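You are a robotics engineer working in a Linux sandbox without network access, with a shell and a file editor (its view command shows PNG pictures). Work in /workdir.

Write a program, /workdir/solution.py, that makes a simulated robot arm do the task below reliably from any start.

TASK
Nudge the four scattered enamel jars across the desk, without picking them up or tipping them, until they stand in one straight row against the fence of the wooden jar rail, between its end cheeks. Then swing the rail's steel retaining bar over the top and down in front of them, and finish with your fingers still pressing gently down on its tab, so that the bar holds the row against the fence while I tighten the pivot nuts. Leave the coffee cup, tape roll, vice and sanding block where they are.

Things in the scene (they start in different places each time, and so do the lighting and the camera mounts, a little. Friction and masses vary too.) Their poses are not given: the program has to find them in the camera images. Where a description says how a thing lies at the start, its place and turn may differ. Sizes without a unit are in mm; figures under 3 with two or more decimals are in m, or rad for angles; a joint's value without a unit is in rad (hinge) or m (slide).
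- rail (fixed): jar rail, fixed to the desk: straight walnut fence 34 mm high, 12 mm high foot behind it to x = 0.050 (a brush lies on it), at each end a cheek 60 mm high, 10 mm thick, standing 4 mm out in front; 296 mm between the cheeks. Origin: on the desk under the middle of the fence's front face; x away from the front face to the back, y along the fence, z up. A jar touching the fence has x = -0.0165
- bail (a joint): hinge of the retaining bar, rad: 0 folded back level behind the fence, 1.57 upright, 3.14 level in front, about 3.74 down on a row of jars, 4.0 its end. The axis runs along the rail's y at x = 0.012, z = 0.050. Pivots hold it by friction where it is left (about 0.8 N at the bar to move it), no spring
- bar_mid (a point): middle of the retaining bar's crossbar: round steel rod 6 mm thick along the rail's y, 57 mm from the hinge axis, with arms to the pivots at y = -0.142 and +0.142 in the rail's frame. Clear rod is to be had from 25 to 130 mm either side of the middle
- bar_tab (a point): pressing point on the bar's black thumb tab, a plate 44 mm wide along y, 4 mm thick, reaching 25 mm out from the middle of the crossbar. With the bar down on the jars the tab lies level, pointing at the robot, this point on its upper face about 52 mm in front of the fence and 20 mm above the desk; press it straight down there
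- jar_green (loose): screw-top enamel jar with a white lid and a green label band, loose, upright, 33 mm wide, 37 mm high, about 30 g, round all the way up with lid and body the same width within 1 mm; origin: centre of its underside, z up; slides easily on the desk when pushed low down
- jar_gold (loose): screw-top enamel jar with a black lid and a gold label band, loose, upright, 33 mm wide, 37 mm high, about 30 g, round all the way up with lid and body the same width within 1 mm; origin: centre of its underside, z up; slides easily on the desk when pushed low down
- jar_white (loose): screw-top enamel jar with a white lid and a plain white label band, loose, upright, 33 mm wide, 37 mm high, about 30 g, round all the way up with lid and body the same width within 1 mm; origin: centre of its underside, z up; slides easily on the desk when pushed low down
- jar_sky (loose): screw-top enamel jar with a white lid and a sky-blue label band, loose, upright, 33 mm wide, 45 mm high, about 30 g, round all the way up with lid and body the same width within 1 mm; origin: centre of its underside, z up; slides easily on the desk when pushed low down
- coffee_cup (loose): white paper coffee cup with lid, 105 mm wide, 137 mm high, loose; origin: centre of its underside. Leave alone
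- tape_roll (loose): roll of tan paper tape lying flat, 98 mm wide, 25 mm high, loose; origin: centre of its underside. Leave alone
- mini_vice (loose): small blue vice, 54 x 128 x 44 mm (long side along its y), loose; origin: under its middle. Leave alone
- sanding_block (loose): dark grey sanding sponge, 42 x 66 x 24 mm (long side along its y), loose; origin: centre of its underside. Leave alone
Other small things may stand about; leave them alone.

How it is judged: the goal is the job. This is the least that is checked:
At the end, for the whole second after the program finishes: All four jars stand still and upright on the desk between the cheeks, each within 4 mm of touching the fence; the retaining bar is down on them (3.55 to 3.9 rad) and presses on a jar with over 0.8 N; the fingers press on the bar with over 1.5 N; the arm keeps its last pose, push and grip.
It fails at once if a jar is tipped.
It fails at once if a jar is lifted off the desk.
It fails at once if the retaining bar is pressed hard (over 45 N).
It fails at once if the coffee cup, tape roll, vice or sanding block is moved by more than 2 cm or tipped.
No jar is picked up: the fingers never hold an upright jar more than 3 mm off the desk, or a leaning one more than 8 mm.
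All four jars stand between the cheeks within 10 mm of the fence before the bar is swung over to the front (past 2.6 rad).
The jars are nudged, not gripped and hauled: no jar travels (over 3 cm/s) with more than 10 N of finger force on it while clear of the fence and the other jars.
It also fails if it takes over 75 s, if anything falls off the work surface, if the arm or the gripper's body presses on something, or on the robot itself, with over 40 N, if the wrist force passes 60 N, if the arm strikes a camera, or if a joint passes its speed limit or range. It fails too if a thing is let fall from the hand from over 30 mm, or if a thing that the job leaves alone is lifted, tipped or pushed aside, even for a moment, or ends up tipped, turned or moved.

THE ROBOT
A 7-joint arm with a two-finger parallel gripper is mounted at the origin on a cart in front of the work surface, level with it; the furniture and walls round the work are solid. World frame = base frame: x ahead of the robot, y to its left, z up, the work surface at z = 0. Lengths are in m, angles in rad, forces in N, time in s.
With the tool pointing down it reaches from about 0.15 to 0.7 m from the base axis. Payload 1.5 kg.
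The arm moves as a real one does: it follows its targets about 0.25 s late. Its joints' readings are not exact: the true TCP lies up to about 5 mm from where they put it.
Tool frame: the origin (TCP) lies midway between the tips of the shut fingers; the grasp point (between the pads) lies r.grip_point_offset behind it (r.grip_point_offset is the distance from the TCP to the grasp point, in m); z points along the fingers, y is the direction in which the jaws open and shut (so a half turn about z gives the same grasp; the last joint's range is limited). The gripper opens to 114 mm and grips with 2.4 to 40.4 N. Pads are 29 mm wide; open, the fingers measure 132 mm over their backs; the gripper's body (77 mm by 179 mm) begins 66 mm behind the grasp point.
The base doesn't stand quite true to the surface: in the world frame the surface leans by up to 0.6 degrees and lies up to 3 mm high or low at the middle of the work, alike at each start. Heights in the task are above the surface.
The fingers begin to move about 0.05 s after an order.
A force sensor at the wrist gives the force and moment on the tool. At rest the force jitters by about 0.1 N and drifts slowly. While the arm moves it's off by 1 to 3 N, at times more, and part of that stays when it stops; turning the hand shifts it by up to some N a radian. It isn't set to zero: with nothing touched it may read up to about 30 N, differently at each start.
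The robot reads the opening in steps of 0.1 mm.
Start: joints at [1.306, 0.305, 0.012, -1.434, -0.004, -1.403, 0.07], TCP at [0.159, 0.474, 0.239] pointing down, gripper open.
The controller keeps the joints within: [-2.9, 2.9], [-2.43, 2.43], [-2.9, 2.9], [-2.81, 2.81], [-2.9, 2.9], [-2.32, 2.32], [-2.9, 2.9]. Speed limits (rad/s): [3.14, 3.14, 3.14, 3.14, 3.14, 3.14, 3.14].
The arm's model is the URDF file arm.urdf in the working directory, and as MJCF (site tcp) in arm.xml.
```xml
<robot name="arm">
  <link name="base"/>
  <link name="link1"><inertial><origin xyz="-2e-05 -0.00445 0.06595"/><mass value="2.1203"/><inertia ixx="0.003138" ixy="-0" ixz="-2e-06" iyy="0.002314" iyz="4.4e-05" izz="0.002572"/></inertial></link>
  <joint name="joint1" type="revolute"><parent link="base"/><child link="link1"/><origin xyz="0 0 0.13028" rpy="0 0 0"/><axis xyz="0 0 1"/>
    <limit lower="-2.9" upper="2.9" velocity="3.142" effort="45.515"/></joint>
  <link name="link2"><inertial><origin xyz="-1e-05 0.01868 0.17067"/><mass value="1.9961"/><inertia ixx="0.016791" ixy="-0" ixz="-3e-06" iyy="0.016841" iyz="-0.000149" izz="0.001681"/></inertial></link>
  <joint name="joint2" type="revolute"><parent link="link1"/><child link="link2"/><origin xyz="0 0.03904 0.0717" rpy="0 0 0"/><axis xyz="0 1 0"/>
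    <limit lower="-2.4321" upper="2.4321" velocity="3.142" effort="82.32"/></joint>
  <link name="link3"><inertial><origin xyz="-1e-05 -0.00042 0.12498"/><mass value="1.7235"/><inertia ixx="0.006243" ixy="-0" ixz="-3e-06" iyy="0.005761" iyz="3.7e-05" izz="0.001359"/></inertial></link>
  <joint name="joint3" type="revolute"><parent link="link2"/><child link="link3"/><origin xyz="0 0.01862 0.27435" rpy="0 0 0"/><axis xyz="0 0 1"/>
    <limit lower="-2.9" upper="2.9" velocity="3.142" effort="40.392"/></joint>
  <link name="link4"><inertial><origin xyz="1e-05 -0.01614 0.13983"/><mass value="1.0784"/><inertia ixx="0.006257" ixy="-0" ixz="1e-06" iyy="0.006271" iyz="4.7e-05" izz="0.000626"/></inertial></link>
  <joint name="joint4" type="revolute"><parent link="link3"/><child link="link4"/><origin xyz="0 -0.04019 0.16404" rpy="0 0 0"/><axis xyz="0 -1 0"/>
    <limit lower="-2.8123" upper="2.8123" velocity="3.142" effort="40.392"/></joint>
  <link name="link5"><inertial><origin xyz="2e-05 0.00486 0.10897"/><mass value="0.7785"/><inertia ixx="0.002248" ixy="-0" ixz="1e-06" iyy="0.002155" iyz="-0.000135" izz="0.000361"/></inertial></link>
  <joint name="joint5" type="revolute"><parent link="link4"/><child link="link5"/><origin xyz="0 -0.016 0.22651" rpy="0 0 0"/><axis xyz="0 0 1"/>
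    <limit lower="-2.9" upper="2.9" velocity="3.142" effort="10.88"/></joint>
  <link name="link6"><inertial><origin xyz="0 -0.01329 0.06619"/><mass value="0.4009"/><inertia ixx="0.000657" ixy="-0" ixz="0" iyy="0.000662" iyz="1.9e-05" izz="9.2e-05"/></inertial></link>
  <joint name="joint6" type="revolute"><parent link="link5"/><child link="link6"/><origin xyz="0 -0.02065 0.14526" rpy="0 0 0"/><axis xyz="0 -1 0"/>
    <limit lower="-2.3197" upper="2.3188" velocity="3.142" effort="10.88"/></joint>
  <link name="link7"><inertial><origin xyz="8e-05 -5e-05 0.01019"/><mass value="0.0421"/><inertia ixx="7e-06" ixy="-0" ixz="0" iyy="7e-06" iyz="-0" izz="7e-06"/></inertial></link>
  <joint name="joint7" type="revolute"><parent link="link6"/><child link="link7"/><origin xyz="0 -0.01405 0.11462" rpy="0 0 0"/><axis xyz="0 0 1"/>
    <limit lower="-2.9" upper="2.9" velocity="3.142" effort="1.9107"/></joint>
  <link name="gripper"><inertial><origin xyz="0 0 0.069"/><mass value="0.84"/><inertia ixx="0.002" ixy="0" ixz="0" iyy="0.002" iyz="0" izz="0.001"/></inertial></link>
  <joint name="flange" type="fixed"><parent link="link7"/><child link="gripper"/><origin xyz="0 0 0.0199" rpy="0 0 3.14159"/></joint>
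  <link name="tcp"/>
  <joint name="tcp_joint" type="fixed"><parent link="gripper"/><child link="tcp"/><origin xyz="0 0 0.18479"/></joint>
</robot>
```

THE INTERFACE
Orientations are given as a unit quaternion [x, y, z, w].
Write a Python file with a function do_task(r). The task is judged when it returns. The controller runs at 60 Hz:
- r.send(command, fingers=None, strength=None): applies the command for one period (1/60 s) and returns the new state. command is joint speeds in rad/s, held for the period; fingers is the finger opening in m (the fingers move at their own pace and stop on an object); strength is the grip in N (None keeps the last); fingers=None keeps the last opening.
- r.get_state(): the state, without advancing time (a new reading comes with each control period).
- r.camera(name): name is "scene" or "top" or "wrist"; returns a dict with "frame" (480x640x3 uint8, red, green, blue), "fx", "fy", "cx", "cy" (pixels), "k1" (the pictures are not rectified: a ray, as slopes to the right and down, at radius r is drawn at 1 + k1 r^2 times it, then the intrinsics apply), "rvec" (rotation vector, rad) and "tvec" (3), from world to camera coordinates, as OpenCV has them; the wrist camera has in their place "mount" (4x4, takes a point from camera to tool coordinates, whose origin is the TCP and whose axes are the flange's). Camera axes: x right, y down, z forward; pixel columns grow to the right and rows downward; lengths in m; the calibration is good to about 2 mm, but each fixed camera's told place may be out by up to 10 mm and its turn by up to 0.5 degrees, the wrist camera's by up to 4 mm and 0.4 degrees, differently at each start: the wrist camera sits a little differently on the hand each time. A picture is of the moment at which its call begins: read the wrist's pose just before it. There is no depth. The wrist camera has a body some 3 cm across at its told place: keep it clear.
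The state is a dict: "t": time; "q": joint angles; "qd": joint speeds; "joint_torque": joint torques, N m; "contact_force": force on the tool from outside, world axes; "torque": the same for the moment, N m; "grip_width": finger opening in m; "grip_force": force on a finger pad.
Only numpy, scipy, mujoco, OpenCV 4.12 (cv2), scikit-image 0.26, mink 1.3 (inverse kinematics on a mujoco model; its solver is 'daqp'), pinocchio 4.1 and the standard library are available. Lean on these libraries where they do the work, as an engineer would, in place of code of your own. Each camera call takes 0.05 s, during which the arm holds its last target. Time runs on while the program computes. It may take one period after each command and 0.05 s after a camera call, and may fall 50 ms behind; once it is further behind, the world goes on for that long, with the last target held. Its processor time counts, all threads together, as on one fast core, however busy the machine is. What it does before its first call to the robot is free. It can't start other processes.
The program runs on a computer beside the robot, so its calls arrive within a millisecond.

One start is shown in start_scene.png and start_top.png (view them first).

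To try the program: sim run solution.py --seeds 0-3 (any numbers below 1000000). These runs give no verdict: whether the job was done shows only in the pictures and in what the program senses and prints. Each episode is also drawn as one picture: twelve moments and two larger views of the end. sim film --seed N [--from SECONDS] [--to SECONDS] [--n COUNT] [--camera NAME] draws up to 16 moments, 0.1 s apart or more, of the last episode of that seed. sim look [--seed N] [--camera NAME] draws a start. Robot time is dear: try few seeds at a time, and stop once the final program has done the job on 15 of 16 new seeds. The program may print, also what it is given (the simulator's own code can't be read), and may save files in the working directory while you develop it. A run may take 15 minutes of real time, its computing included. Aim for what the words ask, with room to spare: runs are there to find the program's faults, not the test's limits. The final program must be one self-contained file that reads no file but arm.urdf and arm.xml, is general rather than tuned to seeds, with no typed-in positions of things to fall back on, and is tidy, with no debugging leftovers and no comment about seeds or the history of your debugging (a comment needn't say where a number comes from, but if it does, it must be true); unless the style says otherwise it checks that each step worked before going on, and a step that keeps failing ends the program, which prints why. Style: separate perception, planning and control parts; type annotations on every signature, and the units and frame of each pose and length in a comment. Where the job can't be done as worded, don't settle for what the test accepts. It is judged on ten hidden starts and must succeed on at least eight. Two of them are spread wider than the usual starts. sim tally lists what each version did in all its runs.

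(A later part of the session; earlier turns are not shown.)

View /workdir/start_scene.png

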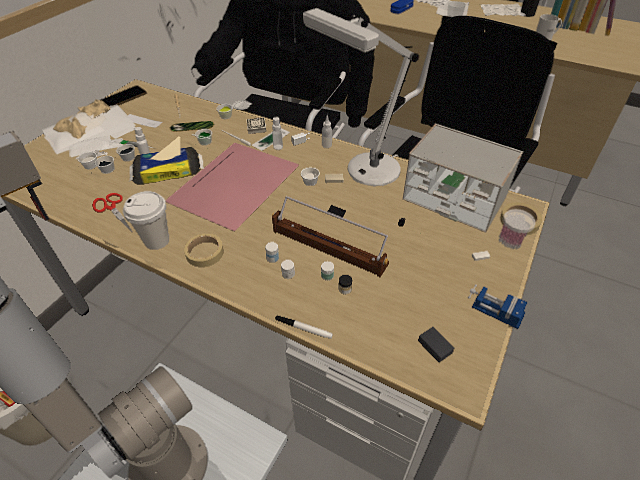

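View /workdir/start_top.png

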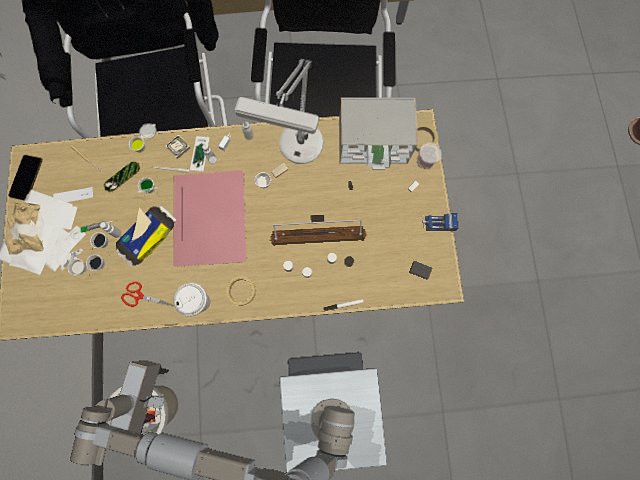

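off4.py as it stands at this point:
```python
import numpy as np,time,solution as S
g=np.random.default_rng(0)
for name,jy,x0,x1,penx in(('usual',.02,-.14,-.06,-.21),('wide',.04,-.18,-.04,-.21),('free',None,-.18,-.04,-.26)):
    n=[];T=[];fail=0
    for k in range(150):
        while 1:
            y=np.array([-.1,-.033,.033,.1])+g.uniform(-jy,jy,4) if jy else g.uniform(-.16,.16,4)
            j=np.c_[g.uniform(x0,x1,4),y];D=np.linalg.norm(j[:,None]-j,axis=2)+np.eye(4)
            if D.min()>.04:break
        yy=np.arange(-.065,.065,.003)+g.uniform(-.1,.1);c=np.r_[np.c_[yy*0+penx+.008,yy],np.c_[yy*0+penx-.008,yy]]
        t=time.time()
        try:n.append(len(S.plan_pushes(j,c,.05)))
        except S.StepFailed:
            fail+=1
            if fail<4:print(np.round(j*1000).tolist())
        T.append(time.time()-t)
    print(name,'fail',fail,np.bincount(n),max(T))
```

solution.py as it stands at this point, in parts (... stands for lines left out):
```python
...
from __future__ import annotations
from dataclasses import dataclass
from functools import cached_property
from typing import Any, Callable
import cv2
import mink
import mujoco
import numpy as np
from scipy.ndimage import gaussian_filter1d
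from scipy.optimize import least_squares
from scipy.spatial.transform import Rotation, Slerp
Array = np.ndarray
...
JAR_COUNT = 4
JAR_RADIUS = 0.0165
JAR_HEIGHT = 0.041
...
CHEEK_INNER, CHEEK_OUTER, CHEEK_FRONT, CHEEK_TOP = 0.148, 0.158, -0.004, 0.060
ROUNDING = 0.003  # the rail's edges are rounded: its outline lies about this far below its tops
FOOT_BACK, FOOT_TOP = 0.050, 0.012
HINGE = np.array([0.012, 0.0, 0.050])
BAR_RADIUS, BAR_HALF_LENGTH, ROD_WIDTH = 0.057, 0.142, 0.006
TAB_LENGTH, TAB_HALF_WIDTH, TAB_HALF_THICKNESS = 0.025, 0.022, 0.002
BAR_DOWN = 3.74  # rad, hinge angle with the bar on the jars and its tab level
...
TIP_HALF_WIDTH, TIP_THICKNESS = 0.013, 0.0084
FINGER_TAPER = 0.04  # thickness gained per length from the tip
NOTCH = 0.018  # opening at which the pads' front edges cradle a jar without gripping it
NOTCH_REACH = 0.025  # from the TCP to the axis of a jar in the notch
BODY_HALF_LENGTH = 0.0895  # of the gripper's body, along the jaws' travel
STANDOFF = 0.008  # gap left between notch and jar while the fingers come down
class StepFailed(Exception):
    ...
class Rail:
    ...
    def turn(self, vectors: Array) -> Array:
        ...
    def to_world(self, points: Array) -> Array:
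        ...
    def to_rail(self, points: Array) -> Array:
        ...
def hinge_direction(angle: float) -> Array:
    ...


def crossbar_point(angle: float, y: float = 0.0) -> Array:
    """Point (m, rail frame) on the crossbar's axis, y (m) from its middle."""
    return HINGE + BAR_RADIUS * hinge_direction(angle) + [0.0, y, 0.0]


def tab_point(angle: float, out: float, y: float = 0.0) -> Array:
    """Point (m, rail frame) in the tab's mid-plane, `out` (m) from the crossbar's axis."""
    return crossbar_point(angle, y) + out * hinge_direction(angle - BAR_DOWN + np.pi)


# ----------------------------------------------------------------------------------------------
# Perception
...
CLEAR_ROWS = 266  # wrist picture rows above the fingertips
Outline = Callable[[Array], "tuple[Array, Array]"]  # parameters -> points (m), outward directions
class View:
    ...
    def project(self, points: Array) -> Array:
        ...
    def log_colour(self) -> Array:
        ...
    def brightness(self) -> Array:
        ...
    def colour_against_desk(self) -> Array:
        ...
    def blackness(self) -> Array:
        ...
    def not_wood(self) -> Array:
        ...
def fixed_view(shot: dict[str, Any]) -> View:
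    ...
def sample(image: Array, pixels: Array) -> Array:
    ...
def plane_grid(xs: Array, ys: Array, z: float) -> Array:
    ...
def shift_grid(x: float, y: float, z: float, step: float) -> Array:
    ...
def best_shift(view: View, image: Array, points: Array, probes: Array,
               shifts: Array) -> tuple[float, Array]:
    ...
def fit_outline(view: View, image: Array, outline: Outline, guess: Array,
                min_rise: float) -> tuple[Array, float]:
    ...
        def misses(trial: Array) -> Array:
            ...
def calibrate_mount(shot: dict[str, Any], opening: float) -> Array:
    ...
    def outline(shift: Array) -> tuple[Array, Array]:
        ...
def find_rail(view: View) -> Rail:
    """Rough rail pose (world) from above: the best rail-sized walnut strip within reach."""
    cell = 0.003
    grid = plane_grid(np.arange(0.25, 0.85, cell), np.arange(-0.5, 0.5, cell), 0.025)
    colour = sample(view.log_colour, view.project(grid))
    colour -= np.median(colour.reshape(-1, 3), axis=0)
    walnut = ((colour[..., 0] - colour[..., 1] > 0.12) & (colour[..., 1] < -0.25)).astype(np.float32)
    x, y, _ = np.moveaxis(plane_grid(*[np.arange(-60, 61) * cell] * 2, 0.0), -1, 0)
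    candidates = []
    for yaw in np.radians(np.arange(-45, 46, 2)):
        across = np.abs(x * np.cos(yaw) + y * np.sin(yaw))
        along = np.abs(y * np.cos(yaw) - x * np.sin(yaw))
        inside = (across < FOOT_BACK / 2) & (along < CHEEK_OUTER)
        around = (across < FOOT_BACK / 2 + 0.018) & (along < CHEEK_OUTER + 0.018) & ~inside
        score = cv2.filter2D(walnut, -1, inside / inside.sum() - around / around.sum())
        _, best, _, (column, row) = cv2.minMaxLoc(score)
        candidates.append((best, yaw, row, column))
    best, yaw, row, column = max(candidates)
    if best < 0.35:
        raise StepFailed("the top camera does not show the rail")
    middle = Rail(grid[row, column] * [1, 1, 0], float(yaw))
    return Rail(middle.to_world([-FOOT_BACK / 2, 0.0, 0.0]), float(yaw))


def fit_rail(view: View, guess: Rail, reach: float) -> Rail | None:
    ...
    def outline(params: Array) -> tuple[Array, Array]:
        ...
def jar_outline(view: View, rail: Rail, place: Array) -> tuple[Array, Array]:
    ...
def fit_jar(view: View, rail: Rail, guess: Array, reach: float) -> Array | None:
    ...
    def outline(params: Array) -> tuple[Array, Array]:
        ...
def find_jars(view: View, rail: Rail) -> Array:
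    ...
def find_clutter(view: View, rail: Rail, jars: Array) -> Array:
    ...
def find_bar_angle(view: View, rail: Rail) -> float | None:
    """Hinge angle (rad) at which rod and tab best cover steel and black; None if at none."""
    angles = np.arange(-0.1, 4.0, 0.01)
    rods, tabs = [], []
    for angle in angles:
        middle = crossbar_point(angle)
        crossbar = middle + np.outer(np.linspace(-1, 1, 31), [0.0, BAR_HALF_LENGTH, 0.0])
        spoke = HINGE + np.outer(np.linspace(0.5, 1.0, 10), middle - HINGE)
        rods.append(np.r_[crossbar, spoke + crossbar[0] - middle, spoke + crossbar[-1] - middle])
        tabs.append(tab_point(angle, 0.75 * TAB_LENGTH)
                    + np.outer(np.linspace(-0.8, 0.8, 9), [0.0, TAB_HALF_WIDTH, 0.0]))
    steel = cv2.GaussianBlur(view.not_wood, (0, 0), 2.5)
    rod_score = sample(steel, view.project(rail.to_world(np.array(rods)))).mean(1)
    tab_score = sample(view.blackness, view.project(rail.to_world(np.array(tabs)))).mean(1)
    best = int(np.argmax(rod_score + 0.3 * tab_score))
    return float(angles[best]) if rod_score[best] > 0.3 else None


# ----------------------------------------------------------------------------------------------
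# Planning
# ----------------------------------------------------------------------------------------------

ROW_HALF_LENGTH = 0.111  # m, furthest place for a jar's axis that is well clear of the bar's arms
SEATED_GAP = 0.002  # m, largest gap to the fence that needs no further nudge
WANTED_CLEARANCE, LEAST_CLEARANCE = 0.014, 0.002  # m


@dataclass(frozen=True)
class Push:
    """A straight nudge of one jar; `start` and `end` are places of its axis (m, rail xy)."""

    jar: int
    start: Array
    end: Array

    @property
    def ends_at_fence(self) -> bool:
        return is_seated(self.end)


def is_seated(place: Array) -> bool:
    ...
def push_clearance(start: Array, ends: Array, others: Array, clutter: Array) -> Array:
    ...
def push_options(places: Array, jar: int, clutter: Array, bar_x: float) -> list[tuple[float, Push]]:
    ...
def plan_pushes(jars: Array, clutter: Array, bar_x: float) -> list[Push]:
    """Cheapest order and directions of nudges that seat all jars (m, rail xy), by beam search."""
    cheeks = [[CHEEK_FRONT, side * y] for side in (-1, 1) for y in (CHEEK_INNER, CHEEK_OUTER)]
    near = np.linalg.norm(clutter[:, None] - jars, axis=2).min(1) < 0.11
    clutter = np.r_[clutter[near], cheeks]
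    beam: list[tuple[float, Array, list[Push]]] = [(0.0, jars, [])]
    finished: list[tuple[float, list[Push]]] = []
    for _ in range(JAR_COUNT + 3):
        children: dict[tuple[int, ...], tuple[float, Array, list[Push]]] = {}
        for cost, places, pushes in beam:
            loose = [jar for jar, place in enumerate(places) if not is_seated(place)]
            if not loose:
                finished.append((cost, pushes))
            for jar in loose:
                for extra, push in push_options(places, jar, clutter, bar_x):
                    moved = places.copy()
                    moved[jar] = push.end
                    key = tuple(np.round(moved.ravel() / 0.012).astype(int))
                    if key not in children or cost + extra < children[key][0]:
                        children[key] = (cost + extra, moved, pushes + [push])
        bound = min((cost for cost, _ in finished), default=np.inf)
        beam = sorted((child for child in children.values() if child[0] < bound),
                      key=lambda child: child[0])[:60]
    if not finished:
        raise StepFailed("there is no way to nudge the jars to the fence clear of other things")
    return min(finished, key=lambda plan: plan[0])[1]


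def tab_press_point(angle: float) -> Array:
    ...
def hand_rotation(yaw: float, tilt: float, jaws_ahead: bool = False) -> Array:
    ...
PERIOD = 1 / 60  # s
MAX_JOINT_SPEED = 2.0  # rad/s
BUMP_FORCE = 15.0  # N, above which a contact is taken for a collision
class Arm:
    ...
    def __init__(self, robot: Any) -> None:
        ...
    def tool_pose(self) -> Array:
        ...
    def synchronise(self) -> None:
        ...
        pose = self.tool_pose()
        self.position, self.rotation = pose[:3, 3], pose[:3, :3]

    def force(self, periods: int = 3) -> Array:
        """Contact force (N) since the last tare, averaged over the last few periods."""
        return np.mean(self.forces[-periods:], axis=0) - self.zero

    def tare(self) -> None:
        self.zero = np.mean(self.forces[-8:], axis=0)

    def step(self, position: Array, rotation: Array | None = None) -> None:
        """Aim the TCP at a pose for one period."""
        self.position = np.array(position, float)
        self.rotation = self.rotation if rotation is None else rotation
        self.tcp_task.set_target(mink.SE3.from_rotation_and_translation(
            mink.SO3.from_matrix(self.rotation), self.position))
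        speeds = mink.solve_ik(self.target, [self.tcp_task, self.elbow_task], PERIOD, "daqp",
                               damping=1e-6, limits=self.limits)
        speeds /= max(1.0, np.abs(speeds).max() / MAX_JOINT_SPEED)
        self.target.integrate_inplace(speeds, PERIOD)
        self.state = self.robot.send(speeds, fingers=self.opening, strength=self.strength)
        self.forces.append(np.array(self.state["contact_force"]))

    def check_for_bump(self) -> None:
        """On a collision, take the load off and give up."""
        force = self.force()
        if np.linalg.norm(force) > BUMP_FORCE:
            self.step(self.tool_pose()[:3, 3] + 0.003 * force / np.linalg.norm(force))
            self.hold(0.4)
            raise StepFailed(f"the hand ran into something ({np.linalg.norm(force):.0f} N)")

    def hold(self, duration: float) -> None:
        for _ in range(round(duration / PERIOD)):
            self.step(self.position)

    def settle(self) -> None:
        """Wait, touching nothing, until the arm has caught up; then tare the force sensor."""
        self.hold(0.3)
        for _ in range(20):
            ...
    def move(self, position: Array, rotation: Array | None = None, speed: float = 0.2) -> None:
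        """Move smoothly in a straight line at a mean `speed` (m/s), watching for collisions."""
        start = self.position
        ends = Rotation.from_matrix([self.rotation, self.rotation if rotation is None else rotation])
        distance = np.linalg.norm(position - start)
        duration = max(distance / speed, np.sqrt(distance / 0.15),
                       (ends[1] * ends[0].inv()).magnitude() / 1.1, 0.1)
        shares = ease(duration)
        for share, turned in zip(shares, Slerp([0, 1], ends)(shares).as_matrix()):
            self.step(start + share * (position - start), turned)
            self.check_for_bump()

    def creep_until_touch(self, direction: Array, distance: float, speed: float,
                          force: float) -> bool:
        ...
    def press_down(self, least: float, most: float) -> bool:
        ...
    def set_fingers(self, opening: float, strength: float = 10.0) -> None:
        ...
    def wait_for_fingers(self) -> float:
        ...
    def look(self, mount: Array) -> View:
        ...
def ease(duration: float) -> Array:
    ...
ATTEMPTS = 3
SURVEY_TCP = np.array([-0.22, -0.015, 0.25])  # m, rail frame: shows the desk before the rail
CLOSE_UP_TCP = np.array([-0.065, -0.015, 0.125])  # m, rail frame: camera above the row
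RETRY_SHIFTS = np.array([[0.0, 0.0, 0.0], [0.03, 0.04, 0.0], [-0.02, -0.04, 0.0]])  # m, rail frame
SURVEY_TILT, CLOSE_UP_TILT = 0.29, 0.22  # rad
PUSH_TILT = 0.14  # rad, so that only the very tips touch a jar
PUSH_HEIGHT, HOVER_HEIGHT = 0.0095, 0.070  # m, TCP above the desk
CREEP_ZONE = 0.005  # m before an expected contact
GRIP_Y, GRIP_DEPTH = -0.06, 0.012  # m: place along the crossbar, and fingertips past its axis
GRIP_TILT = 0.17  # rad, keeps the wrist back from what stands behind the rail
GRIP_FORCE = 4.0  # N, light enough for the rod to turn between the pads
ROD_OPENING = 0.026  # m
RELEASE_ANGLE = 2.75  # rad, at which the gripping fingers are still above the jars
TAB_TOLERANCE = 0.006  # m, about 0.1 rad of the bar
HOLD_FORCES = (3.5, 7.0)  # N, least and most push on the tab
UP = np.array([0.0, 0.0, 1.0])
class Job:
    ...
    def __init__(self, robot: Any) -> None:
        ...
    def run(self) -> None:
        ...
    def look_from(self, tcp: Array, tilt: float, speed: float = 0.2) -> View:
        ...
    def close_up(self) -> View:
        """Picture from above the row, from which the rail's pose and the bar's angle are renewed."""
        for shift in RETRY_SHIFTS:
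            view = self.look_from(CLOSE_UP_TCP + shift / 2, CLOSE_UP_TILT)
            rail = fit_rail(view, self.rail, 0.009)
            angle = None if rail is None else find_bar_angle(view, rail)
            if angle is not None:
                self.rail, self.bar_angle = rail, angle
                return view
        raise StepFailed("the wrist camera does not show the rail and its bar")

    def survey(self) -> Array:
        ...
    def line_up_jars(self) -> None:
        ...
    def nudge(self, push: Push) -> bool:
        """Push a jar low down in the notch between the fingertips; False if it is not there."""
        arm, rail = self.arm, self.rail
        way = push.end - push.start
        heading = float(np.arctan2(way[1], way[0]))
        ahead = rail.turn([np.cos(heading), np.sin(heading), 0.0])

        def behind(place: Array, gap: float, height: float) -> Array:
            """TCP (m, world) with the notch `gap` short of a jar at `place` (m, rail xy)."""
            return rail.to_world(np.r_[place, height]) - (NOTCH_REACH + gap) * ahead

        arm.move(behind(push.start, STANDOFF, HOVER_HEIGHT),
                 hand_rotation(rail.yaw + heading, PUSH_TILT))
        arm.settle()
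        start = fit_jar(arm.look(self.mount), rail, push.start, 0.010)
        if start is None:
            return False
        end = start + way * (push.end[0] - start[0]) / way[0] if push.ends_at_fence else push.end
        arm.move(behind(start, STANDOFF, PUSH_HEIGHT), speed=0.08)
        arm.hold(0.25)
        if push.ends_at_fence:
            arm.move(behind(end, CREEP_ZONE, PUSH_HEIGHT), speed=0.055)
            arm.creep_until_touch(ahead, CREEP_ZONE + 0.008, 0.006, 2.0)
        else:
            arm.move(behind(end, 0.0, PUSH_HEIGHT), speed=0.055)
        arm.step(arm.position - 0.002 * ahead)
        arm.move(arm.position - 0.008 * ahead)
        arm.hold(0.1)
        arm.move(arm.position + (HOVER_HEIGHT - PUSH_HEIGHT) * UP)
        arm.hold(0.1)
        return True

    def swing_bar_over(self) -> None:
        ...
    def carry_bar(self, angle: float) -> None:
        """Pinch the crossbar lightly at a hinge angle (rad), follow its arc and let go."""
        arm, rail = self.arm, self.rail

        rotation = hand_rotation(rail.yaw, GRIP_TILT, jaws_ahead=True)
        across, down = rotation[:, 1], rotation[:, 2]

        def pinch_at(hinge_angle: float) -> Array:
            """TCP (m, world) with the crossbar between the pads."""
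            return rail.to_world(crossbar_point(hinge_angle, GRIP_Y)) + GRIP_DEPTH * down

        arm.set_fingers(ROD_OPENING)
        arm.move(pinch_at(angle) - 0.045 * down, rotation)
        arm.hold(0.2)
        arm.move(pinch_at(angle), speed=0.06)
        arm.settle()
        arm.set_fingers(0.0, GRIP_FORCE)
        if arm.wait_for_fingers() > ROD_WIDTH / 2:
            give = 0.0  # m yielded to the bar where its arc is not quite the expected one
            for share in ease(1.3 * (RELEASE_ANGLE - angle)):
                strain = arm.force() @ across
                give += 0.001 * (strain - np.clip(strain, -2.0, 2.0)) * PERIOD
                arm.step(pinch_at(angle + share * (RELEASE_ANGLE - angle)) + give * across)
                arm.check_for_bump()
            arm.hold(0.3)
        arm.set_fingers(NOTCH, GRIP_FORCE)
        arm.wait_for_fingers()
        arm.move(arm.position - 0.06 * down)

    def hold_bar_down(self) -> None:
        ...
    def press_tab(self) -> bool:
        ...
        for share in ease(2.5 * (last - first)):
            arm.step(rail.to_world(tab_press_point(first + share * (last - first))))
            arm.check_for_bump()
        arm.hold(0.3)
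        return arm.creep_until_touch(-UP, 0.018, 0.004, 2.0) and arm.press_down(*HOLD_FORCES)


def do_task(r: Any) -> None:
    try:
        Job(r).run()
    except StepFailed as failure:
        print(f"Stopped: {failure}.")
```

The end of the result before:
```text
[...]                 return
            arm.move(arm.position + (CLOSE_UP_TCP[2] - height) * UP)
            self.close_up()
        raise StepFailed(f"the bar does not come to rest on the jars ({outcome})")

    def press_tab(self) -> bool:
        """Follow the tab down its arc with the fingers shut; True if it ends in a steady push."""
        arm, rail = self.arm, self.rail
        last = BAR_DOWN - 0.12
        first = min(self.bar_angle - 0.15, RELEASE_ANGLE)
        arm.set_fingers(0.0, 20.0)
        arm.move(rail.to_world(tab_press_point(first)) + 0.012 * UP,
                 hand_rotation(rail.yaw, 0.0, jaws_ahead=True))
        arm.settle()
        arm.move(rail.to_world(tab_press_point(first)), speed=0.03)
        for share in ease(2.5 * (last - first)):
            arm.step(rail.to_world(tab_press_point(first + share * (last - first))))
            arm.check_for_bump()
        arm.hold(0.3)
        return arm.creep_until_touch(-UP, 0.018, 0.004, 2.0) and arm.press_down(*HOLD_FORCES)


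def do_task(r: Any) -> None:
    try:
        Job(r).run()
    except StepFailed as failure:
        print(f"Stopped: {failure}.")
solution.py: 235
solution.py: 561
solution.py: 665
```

```bash
cd /workdir; python - <<'E'
s=open('solution.py').read()
def rep(a,b):
    global s
    assert s.count(a)==1,(a,s.count(a)); s=s.replace(a,b)
rep(".min(1) < 0.11",".min(1) < 0.15")
rep("def tab_point(angle: float, out: float, y: float = 0.0) -> Array:\n    \"\"\"Point (m, rail frame) in the tab's mid-plane,","def tab_point(angle: float, out: float) -> Array:\n    \"\"\"Point (m, rail frame) on the tab's centre line,")
rep("crossbar_point(angle, y) + out","crossbar_point(angle) + out")
rep("    walnut = ((colour[..., 0] - colour[..., 1] > 0.12) & (colour[..., 1] < -0.25)).astype(np.float32)","    red, green, _ = cv2.split(colour)\n    walnut = ((red - green > 0.12) & (green < -0.25)).astype(np.float32)")
rep("        ends = Rotation.from_matrix([self.rotation, self.rotation if rotation is None else rotation])","        rotation = self.rotation if rotation is None else rotation\n        ends = Rotation.from_matrix([self.rotation, rotation])")
rep("Picture from above the row, from which the rail's pose and the bar's angle are renewed.","Picture from above the row; it renews the rail's pose and the bar's angle.")
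rep("        arm, rail = self.arm, self.rail\n\n        rotation","        arm, rail = self.arm, self.rail\n        rotation")
rep("    def tare(self) -> None:\n","    def tare(self) -> None:\n        \"\"\"Take the latest force readings as zero.\"\"\"\n")
rep("    def hold(self, duration: float) -> None:\n","    def hold(self, duration: float) -> None:\n        \"\"\"Keep the present target for `duration` (s).\"\"\"\n")
rep('''        if push.ends_at_fence:
            arm.move(behind(end, CREEP''','''        if push.ends_at_fence:  # the close-up that follows the pushes checks that the jar arrived
            arm.move(behind(end, CREEP''')
rep("        end = start + way * (push.end[0] - start[0]) / way[0] if push.ends_at_fence else push.end\n","")
rep("            arm.move(behind(end, CREEP_ZONE","            end = start + way * (push.end[0] - start[0]) / way[0]\n            arm.move(behind(end, CREEP_ZONE")
rep("arm.move(behind(end, 0.0, PUSH_HEIGHT)","arm.move(behind(push.end, 0.0, PUSH_HEIGHT)")
rep("def do_task(r: Any) -> None:\n","def do_task(r: Any) -> None:\n    \"\"\"Do the job with the robot `r`, or print why it had to stop.\"\"\"\n")
rep('''    def ends_at_fence(self) -> bool:
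''','''    def ends_at_fence(self) -> bool:
        """False for a nudge that only moves the jar to a better starting place."""
''')
open('solution.py','w').write(s)
E
awk 'length>100{print FILENAME": "FNR}' solution.py; sed -n 320,500p solution.py; sim run solution.py --seeds 2000-2007
```

```text
    while len(jars) < JAR_COUNT:
        _, best, _, (column, row) = cv2.minMaxLoc(score)
        if best < 0.25:
            break
        cv2.circle(score, (column, row), int(1.7 * JAR_RADIUS / cell), 0.0, -1)
        place = fit_jar(view, rail, grid[row, column, :2], 0.004)
        if place is not None and all(np.linalg.norm(place - jar) > JAR_RADIUS for jar in jars):
            jars.append(place)
    return np.array(jars).reshape(-1, 2)


def find_clutter(view: View, rail: Rail, jars: Array) -> Array:
    """Points (n, 2; m, rail xy) in front of the rail that are neither bare desk nor jar."""
    grid = plane_grid(np.arange(-0.28, -0.012, 0.003), np.arange(-0.28, 0.28, 0.003), 0.008)
    pixels = view.project(rail.to_world(grid))
    colour = sample(cv2.blur(view.shot["frame"], (3, 3)), pixels)
    contrast = np.log((colour + 6.0) / (cv2.medianBlur(colour, 51) + 6.0))
    known = np.zeros(view.shot["frame"].shape[:2], np.float32)
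    known[CLEAR_ROWS:] = 1.0
    for place in jars:
        hull = cv2.convexHull(view.project(jar_outline(view, rail, place)[0]).astype(np.int32))
        cv2.fillConvexPoly(known, hull, 1.0)
    free = sample(cv2.dilate(known, np.ones((11, 11))), pixels) == 0
    odd = free & (np.abs(contrast).max(-1) > 0.13)
    odd = cv2.morphologyEx(odd.astype(np.uint8), cv2.MORPH_OPEN, np.ones((2, 2)))
    rim = odd > cv2.erode(odd, np.ones((3, 3)))
    return grid[rim][:, :2]


def find_bar_angle(view: View, rail: Rail) -> float | None:
    """Hinge angle (rad) at which rod and tab best cover steel and black; None if at none."""
    angles = np.arange(-0.1, 4.0, 0.01)
    rods, tabs = [], []
    for angle in angles:
        middle = crossbar_point(angle)
        crossbar = middle + np.outer(np.linspace(-1, 1, 31), [0.0, BAR_HALF_LENGTH, 0.0])
        spoke = HINGE + np.outer(np.linspace(0.5, 1.0, 10), middle - HINGE)
        rods.append(np.r_[crossbar, spoke + crossbar[0] - middle, spoke + crossbar[-1] - middle])
        tabs.append(tab_point(angle, 0.75 * TAB_LENGTH)
                    + np.outer(np.linspace(-0.8, 0.8, 9), [0.0, TAB_HALF_WIDTH, 0.0]))
    steel = cv2.GaussianBlur(view.not_wood, (0, 0), 2.5)
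    rod_score = sample(steel, view.project(rail.to_world(np.array(rods)))).mean(1)
    tab_score = sample(view.blackness, view.project(rail.to_world(np.array(tabs)))).mean(1)
    best = int(np.argmax(rod_score + 0.3 * tab_score))
    return float(angles[best]) if rod_score[best] > 0.3 else None


# ----------------------------------------------------------------------------------------------
# Planning
# ----------------------------------------------------------------------------------------------

ROW_HALF_LENGTH = 0.111  # m, furthest place for a jar's axis that is well clear of the bar's arms
SEATED_GAP = 0.002  # m, largest gap to the fence that needs no further nudge
WANTED_CLEARANCE, LEAST_CLEARANCE = 0.014, 0.002  # m


@dataclass(frozen=True)
class Push:
    """A straight nudge of one jar; `start` and `end` are places of its axis (m, rail xy)."""

    jar: int
    start: Array
    end: Array

    @property
    def ends_at_fence(self) -> bool:
        """False for a nudge that only moves the jar to a better starting place."""
        return is_seated(self.end)


def is_seated(place: Array) -> bool:
    """Whether a jar at `place` (m, rail xy) stands in the row."""
    return bool(place[0] > -JAR_RADIUS - SEATED_GAP and abs(place[1]) < ROW_HALF_LENGTH + 0.007)


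def push_clearance(start: Array, ends: Array, others: Array, clutter: Array) -> Array:
    """Least gap (m) that jar and fingers keep from other jars and clutter, for each of `ends`."""
    lengths = np.linalg.norm(ends - start, axis=1, keepdims=True)
    ahead = (ends - start) / lengths
    things = np.r_[others, clutter] - start
    along = ahead @ things.T
    aside = np.abs(ahead[:, ::-1] * [-1, 1] @ things.T)
    jar_gap = np.hypot(along - np.clip(along, 0, lengths), aside) - JAR_RADIUS
    rear = -(NOTCH_REACH + STANDOFF + TIP_HALF_WIDTH + 0.003)
    front = lengths - NOTCH_REACH + TIP_HALF_WIDTH
    half_width = NOTCH / 2 + TIP_THICKNESS + FINGER_TAPER * JAR_HEIGHT
    beyond = np.stack([np.maximum(rear - along, along - front), aside - half_width])
    finger_gap = np.hypot(*np.maximum(beyond, 0)) + np.minimum(beyond.max(0), 0)
    radii = np.r_[np.full(len(others), JAR_RADIUS), np.zeros(len(clutter))]
    return (np.minimum(jar_gap, finger_gap) - radii).min(1)


def push_options(places: Array, jar: int, clutter: Array, bar_x: float) -> list[tuple[float, Push]]:
    """Feasible nudges of one jar with their costs: to the fence, or a short way aside.

    The gripper's body stays in front of the raised crossbar, which is at `bar_x` (m, rail frame).
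    """
    start = places[jar]
    slots = np.r_[np.linspace(-ROW_HALF_LENGTH, ROW_HALF_LENGTH, 38),
                  np.clip(start[1], -ROW_HALF_LENGTH, ROW_HALF_LENGTH)]
    headings = np.radians([-90, -75, -60, -45, 45, 60, 75, 90])
    steps = np.c_[np.cos(headings), np.sin(headings)]
    ends = np.r_[np.c_[np.full(len(slots), -JAR_RADIUS), slots],
                 start + 0.035 * steps, start + 0.07 * steps]
    aside = np.arange(len(ends)) >= len(slots)
    slant = np.abs(np.arctan2(ends[:, 1] - start[1], ends[:, 0] - start[0]))
    usable = np.where(aside, ends[:, 0] < -JAR_RADIUS - 0.010, slant < np.radians(50))
    usable &= ends[:, 0] + BODY_HALF_LENGTH * np.sin(slant) < bar_x - 0.010
    ends, aside, slant = ends[usable], aside[usable], slant[usable]
    clearance = push_clearance(start, ends, np.delete(places, jar, 0), clutter)
    squeeze = np.maximum(WANTED_CLEARANCE - clearance, 0) / WANTED_CLEARANCE
    costs = np.where(aside, 1.5 + 0.3 * slant, slant**2) + 3 * squeeze**2
    return [(float(cost), Push(jar, start, end))
            for cost, end, gap in zip(costs, ends, clearance) if gap > LEAST_CLEARANCE]


def plan_pushes(jars: Array, clutter: Array, bar_x: float) -> list[Push]:
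    """Cheapest order and directions of nudges that seat all jars (m, rail xy), by beam search."""
    cheeks = [[CHEEK_FRONT, side * y] for side in (-1, 1) for y in (CHEEK_INNER, CHEEK_OUTER)]
    near = np.linalg.norm(clutter[:, None] - jars, axis=2).min(1) < 0.15
    clutter = np.r_[clutter[near], cheeks]
    beam: list[tuple[float, Array, list[Push]]] = [(0.0, jars, [])]
    finished: list[tuple[float, list[Push]]] = []
    for _ in range(JAR_COUNT + 3):
        children: dict[tuple[int, ...], tuple[float, Array, list[Push]]] = {}
        for cost, places, pushes in beam:
            loose = [jar for jar, place in enumerate(places) if not is_seated(place)]
            if not loose:
                finished.append((cost, pushes))
            for jar in loose:
                for extra, push in push_options(places, jar, clutter, bar_x):
                    moved = places.copy()
                    moved[jar] = push.end
                    key = tuple(np.round(moved.ravel() / 0.012).astype(int))
                    if key not in children or cost + extra < children[key][0]:
                        children[key] = (cost + extra, moved, pushes + [push])
        bound = min((cost for cost, _ in finished), default=np.inf)
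        beam = sorted((child for child in children.values() if child[0] < bound),
                      key=lambda child: child[0])[:60]
    if not finished:
        raise StepFailed("there is no way to nudge the jars to the fence clear of other things")
    return min(finished, key=lambda plan: plan[0])[1]


def tab_press_point(angle: float) -> Array:
    """TCP (m, rail frame) at which the shut fingertips rest on the tab's raised outer edge."""
    return tab_point(angle, TAB_LENGTH) + [0.008, 0.0, TAB_HALF_THICKNESS]


def hand_rotation(yaw: float, tilt: float, jaws_ahead: bool = False) -> Array:
    """Tool axes in the world: fingers down, their tips leading by `tilt` towards `yaw` (rad).

    The jaws open across that direction, or along it with `jaws_ahead`.
    """
    turn = -np.pi / 2 if jaws_ahead else 0.0
    return Rotation.from_euler("ZYZ", [yaw, -tilt, turn]).as_matrix() @ np.diag([1.0, -1.0, -1.0])


# ----------------------------------------------------------------------------------------------
# Control
# ----------------------------------------------------------------------------------------------

PERIOD = 1 / 60  # s
MAX_JOINT_SPEED = 2.0  # rad/s
BUMP_FORCE = 15.0  # N, above which a contact is taken for a collision


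class Arm:
    """Cartesian control of the TCP. Positions (m), rotations and forces (N) are in the world."""

    def __init__(self, robot: Any) -> None:
        model = mujoco.MjModel.from_xml_path("arm.xml")
        self.robot = robot
        self.target = mink.Configuration(model)
        self.reading = mink.Configuration(model)
        self.tcp_task = mink.FrameTask("tcp", "site", 1.0, 0.3, lm_damping=1e-3)
        self.elbow_task = mink.PostureTask(model, cost=[0, 0, 0.003, 0, 0, 0, 0])
        self.elbow_task.set_target(np.zeros(model.nq))
        self.limits = [mink.ConfigurationLimit(model)]
        self.state = robot.get_state()
        self.forces = [np.array(self.state["contact_force"])]
seed 2000: ran (52.18 s, 0.3 s of it while the program computed)
  peaks (forces smoothed over 0.04 s; joint_speed as a share of its limit): {'wrist_N': 6.68, 'joint_speed': 0.51}
  printed:
    Jars in a row; gaps to the fence [-0.2  0.3 -0.1 -0.3] mm.
    Bar swung from 0.78 to 2.71 rad.
    Holding the tab down with 6.0 N, 19.9 mm above the desk.
seed 2001: ran (52.29 s, 0.28 s of it while the program computed)
  peaks (forces smoothed over 0.04 s; joint_speed as a share of its limit): {'wrist_N': 6.09, 'joint_speed': 0.55}
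  printed:
    Jars in a row; gaps to the fence [-0.3 -0.6 -0.5 -0.3] mm.
    Bar swung from 0.63 to 2.71 rad.
    Holding the tab down with 6.1 N, 19.5 mm above the desk.
seed 2002: ran (52.6 s, 0.27 s of it while the program computed)
  peaks (forces smoothed over 0.04 s; joint_speed as a share of its limit): {'wrist_N': 6.36, 'joint_speed': 0.51}
  printed:
    Jars in a row; gaps to the fence [-0.   0.8 -0.3  0.3] mm.
    Bar swung from 0.80 to 2.71 rad.
    Holding the tab down with 5.8 N, 19.8 mm above the desk.
seed 2003: ran (52.16 s, 0.31 s of it while the program computed)
  peaks (forces smoothed over 0.04 s; joint_speed as a share of its limit): {'wrist_N': 5.82, 'joint_speed': 0.52}
  printed:
    Jars in a row; gaps to the fence [-0.5 -0.4 -0.1 -0.1] mm.
    Bar swung from 0.96 to 2.74 rad.
    Holding the tab down with 6.1 N, 19.5 mm above the desk.
seed 2004: ran (52.62 s, 0.3 s of it while the program computed)
  peaks (forces smoothed over 0.04 s; joint_speed as a share of its limit): {'wrist_N': 6.16, 'joint_speed': 0.53}
  printed:
    Jars in a row; gaps to the fence [-0.3  0.2 -0.2  0. ] mm.
    Bar swung from 0.71 to 2.71 rad.
    Holding the tab down with 5.9 N, 19.5 mm above the desk.
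seed 2005: ran (51.76 s, 0.31 s of it while the program computed)
  peaks (forces smoothed over 0.04 s; joint_speed as a share of its limit): {'wrist_N': 7.01, 'joint_speed': 0.55}
  printed:
    Jars in a row; gaps to the fence [ 0.  -0.3 -0.2 -0.2] mm.
    Bar swung from 0.40 to 2.70 rad.
    Holding the tab down with 6.0 N, 19.9 mm above the desk.
seed 2006: ran (50.36 s, 0.26 s of it while the program computed)
  peaks (forces smoothed over 0.04 s; joint_speed as a share of its limit): {'wrist_N': 6.71, 'joint_speed': 0.54}
  printed:
    Jars in a row; gaps to the fence [ 0.5 -0.3  0.1  0.2] mm.
    Bar swung from 0.56 to 2.69 rad.
    Holding the tab down with 6.1 N, 20.3 mm above the desk.
seed 2007: ran (51.5 s, 0.3 s of it while the program computed)
  peaks (forces smoothed over 0.04 s; joint_speed as a share of its limit): {'wrist_N': 6.56, 'joint_speed': 0.52}
  printed:
    Jars in a row; gaps to the fence [ 0.1 -0.2 -0.3 -0.1] mm.
    Bar swung from 0.56 to 2.69 rad.
    Holding the tab down with 5.9 N, 20.0 mm above the desk.
seed 2000 drawn, picture: /workdir/pics/film_27_2000.png
seed 2001 drawn, picture: /workdir/pics/film_27_2001.png
seed 2002 drawn, picture: /workdir/pics/film_27_2002.png
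seed 2003 drawn, picture: /workdir/pics/film_27_2003.png
seed 2004 drawn, picture: /workdir/pics/film_27_2004.png
seed 2005 drawn, picture: /workdir/pics/film_27_2005.png
seed 2006 drawn, picture: /workdir/pics/film_27_2006.png
seed 2007 drawn, picture: /workdir/pics/film_27_2007.png
8 run
```

```bash
cd /workdir; sim run solution.py --seeds 2008-2015 | grep -v drawn; python - <<'E'
import cv2,glob,numpy as np
W=[];T=[]
for s in range(2000,2016):
    im=cv2.imread(glob.glob(f'pics/film_*_{s}.png')[0]);W.append(cv2.resize(im[675:1060,:600],(400,257),interpolation=cv2.INTER_AREA))
    p=im[675:,600:][120:320,120:460];T.append(cv2.resize(p,(400,235)))
cv2.imwrite('m.png',np.vstack([np.hstack(W[k:k+4]) for k in range(0,16,4)]))
cv2.imwrite('m2.png',np.vstack([np.hstack(T[k:k+4]) for k in range(0,16,4)]))
E
sim tally
```

View /workdir/m.png

View /workdir/m2.png

```text
seed 2008: ran (51.59 s, 0.33 s of it while the program computed)
  peaks (forces smoothed over 0.04 s; joint_speed as a share of its limit): {'wrist_N': 6.39, 'joint_speed': 0.53}
  printed:
    Jars in a row; gaps to the fence [-0.1 -0.5  0.1  0.2] mm.
    Bar swung from 0.54 to 2.71 rad.
    Holding the tab down with 5.8 N, 19.3 mm above the desk.
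seed 2009: ran (53.68 s, 0.29 s of it while the program computed)
  peaks (forces smoothed over 0.04 s; joint_speed as a share of its limit): {'wrist_N': 6.43, 'joint_speed': 0.55}
  printed:
    Jars in a row; gaps to the fence [-0.3 -0.5 -0.  -0.4] mm.
    Bar swung from 0.57 to 2.70 rad.
    Holding the tab down with 5.9 N, 20.1 mm above the desk.
seed 2010: ran (51.43 s, 0.34 s of it while the program computed)
  peaks (forces smoothed over 0.04 s; joint_speed as a share of its limit): {'wrist_N': 6.0, 'joint_speed': 0.5}
  printed:
    Jars in a row; gaps to the fence [-0.2  0.7 -0.3 -0.1] mm.
    Bar swung from 0.91 to 2.72 rad.
    Holding the tab down with 5.8 N, 19.1 mm above the desk.
seed 2011: ran (51.63 s, 0.23 s of it while the program computed)
  peaks (forces smoothed over 0.04 s; joint_speed as a share of its limit): {'wrist_N': 7.28, 'joint_speed': 0.52}
  printed:
    Jars in a row; gaps to the fence [ 0.4 -0.4 -0.2 -0.3] mm.
    Bar swung from 0.78 to 2.70 rad.
    Holding the tab down with 6.0 N, 20.7 mm above the desk.
seed 2012: ran (53.23 s, 0.28 s of it while the program computed)
  peaks (forces smoothed over 0.04 s; joint_speed as a share of its limit): {'wrist_N': 6.18, 'joint_speed': 0.54}
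  printed:
    Jars in a row; gaps to the fence [ 0.  -0.1  0.2  0.2] mm.
    Bar swung from 0.90 to 2.71 rad.
    Holding the tab down with 6.0 N, 19.3 mm above the desk.
seed 2013: ran (51.71 s, 0.33 s of it while the program computed)
  peaks (forces smoothed over 0.04 s; joint_speed as a share of its limit): {'wrist_N': 6.1, 'joint_speed': 0.54}
  printed:
    Jars in a row; gaps to the fence [-0.2  0.1 -0.2  0.3] mm.
    Bar swung from 0.88 to 2.73 rad.
    Holding the tab down with 6.1 N, 20.0 mm above the desk.
seed 2014: ran (51.03 s, 0.26 s of it while the program computed)
  peaks (forces smoothed over 0.04 s; joint_speed as a share of its limit): {'wrist_N': 6.7, 'joint_speed': 0.53}
  printed:
    Jars in a row; gaps to the fence [-0.4 -0.3  0.3  0.3] mm.
    Bar swung from 0.87 to 2.73 rad.
    Holding the tab down with 5.8 N, 19.8 mm above the desk.
seed 2015: ran (52.65 s, 0.32 s of it while the program computed)
  peaks (forces smoothed over 0.04 s; joint_speed as a share of its limit): {'wrist_N': 7.16, 'joint_speed': 0.54}
  printed:
    Jars in a row; gaps to the fence [-0.2  0.3 -0.3 -0. ] mm.
    Bar swung from 0.48 to 2.67 rad.
    Holding the tab down with 5.9 N, 20.3 mm above the desk.
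8 run
version 1, probe0.py: 1 runs, on seeds 0; peak wrist force 0 N, highest fall 0 mm, largest shift of a thing to be left alone 0 mm
version 2, probe1.py: 1 runs, on seeds 0; peak wrist force 17 N, highest fall 0 mm, largest shift of a thing to be left alone 0 mm
version 3, probe2.py: 6 runs, on seeds 6,10,14,16-17,20; peak wrist force 1 N, highest fall 0 mm, largest shift of a thing to be left alone 0 mm
version 4, dev.py: 1 runs, on seeds 0; peak wrist force 6 N, highest fall 0 mm, largest shift of a thing to be left alone 0 mm
version 5, dev.py: 4 runs, on seeds 10,14,16-17; peak wrist force 6 N, highest fall 0 mm, largest shift of a thing to be left alone 0 mm
version 6, dev.py: 4 runs, on seeds 8,14,16-17; peak wrist force 7 N, highest fall 0 mm, largest shift of a thing to be left alone 0 mm
version 7, dev1.py: 1 runs, on seeds 103; peak wrist force 6 N, highest fall 0 mm, largest shift of a thing to be left alone 0 mm
version 8, dev2.py: 1 runs, on seeds 101; peak wrist force 6 N, highest fall 0 mm, largest shift of a thing to be left alone 0 mm
version 9, solution.py as it stands: 16 runs, on seeds 2000-2015; peak wrist force 7 N, highest fall 0 mm, largest shift of a thing to be left alone 0 mm
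```

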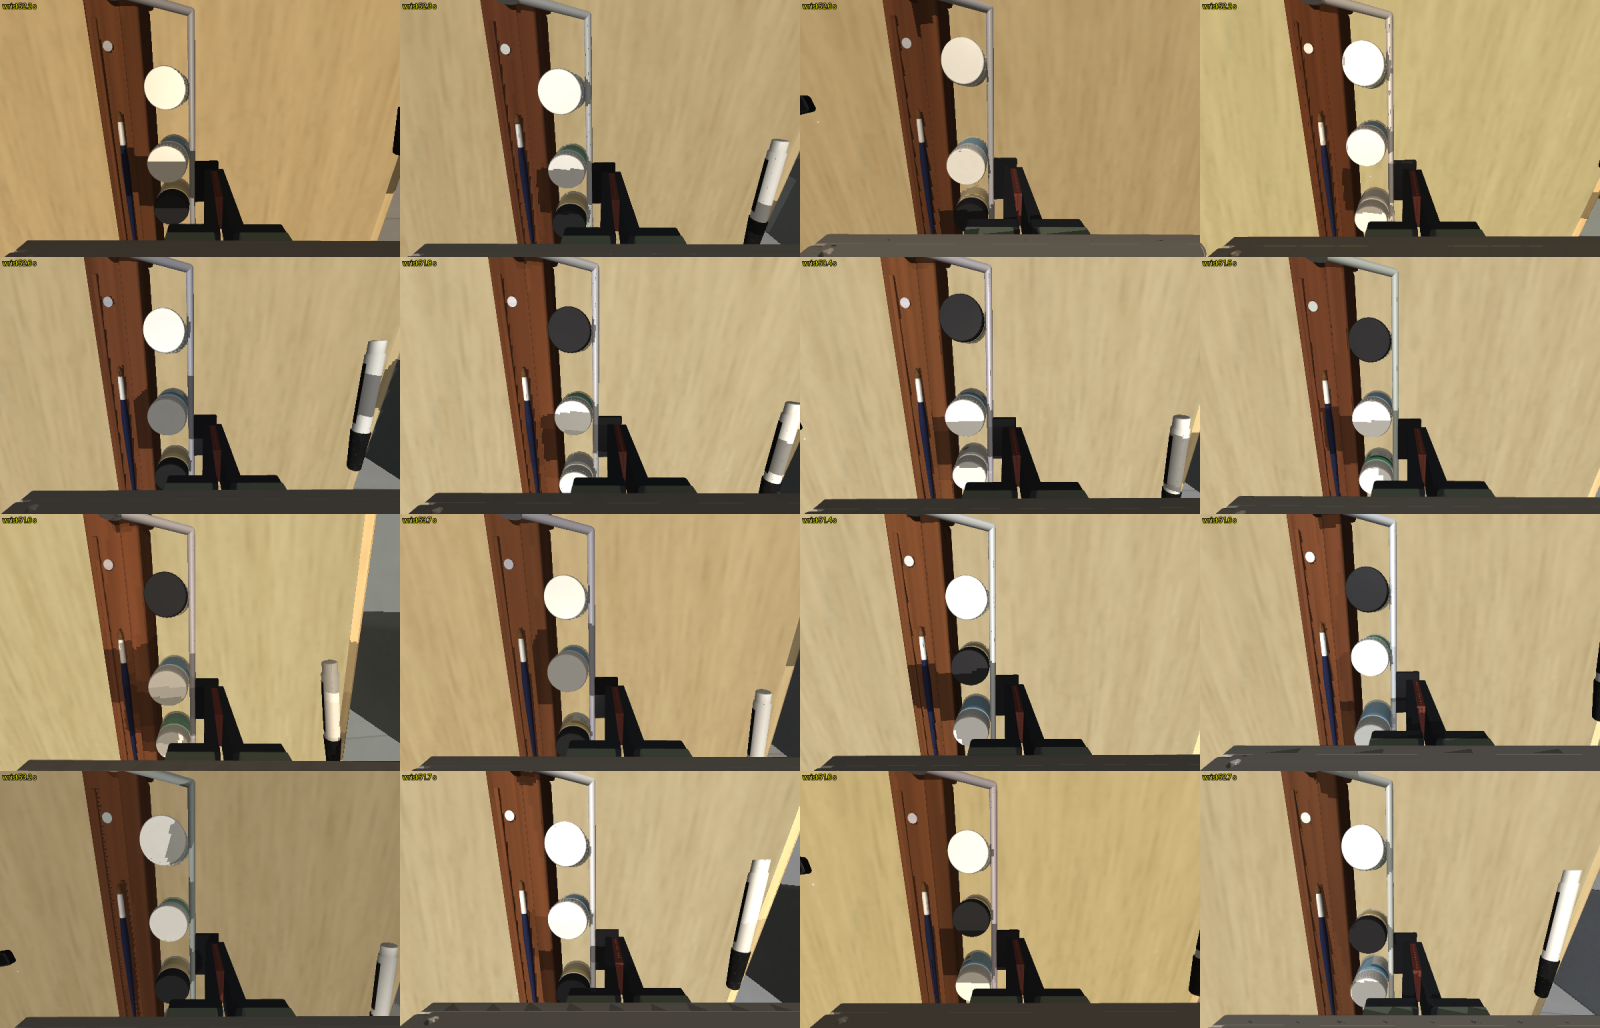

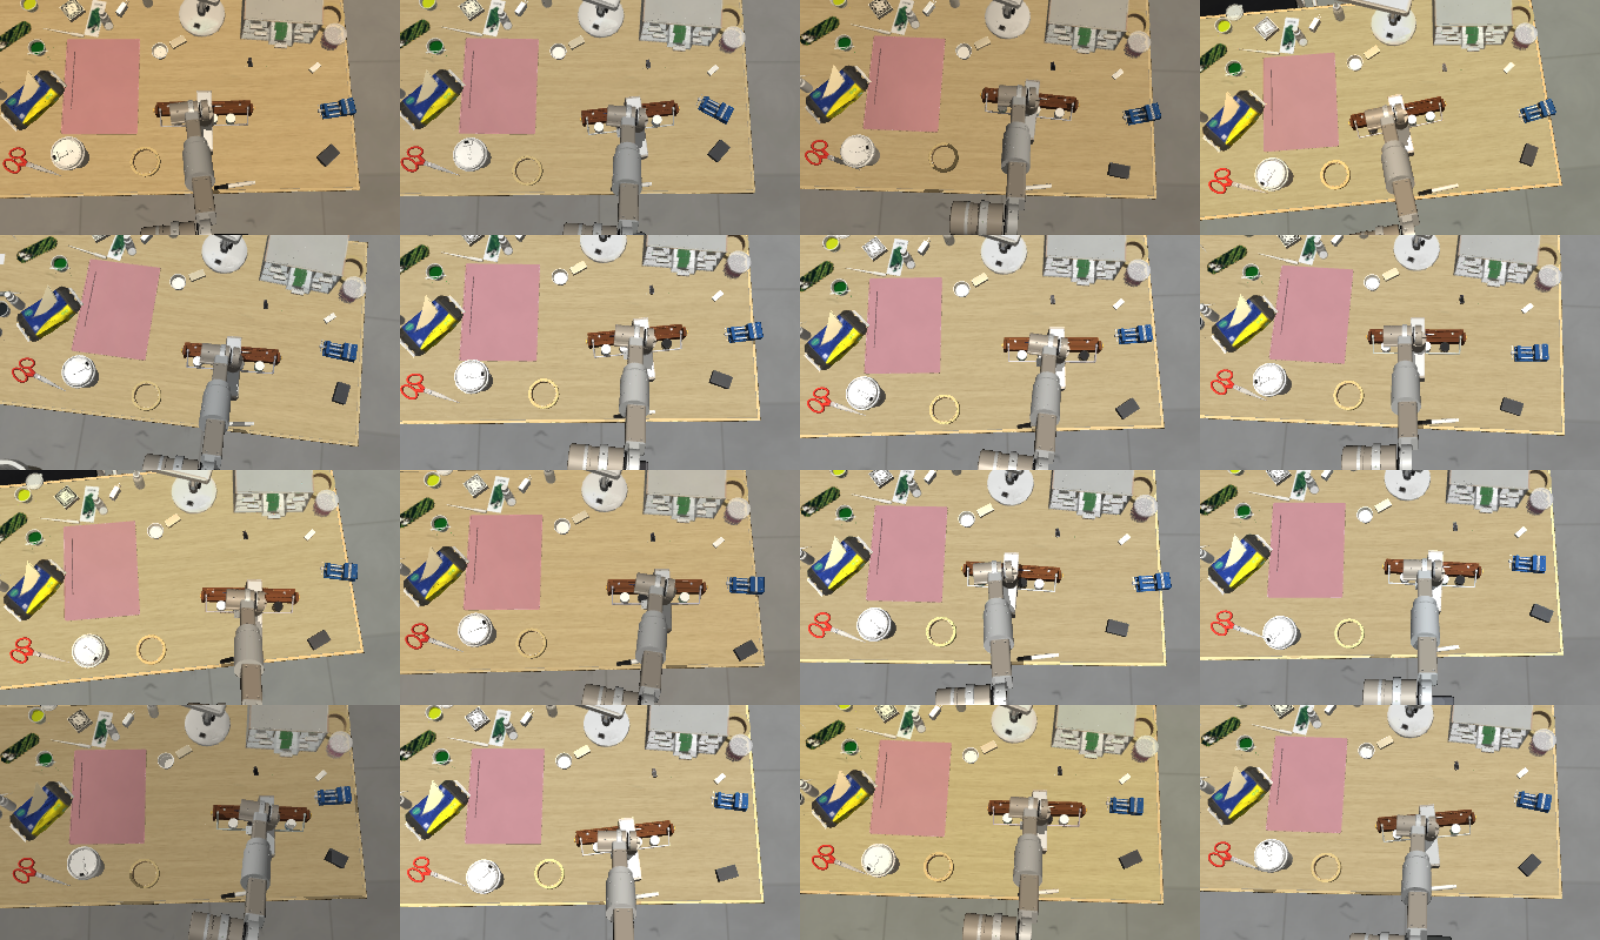

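```bash
cd /workdir; python off4.py | grep fail; rm -rf probe?.py off?.py dev*.py force?.txt wrap.txt g.py plot.py m.png m2.png data looks __pycache__; ls; sim tally | tail -1
```

```text
usual fail 0 [  0   0   0   0 150] 0.18280696868896484
wide fail 2 [ 0  0  0  0 77 64  7] 0.19316601753234863
free fail 29 [  0   0   0   0 101  17   3] 0.25911712646484375
arm.urdf
arm.xml
pics
solution.py
start_scene.png
start_top.png
version 9, solution.py as it stands: 16 runs, on seeds 2000-2015; peak wrist force 7 N, highest fall 0 mm, largest shift of a thing to be left alone 0 mm
```

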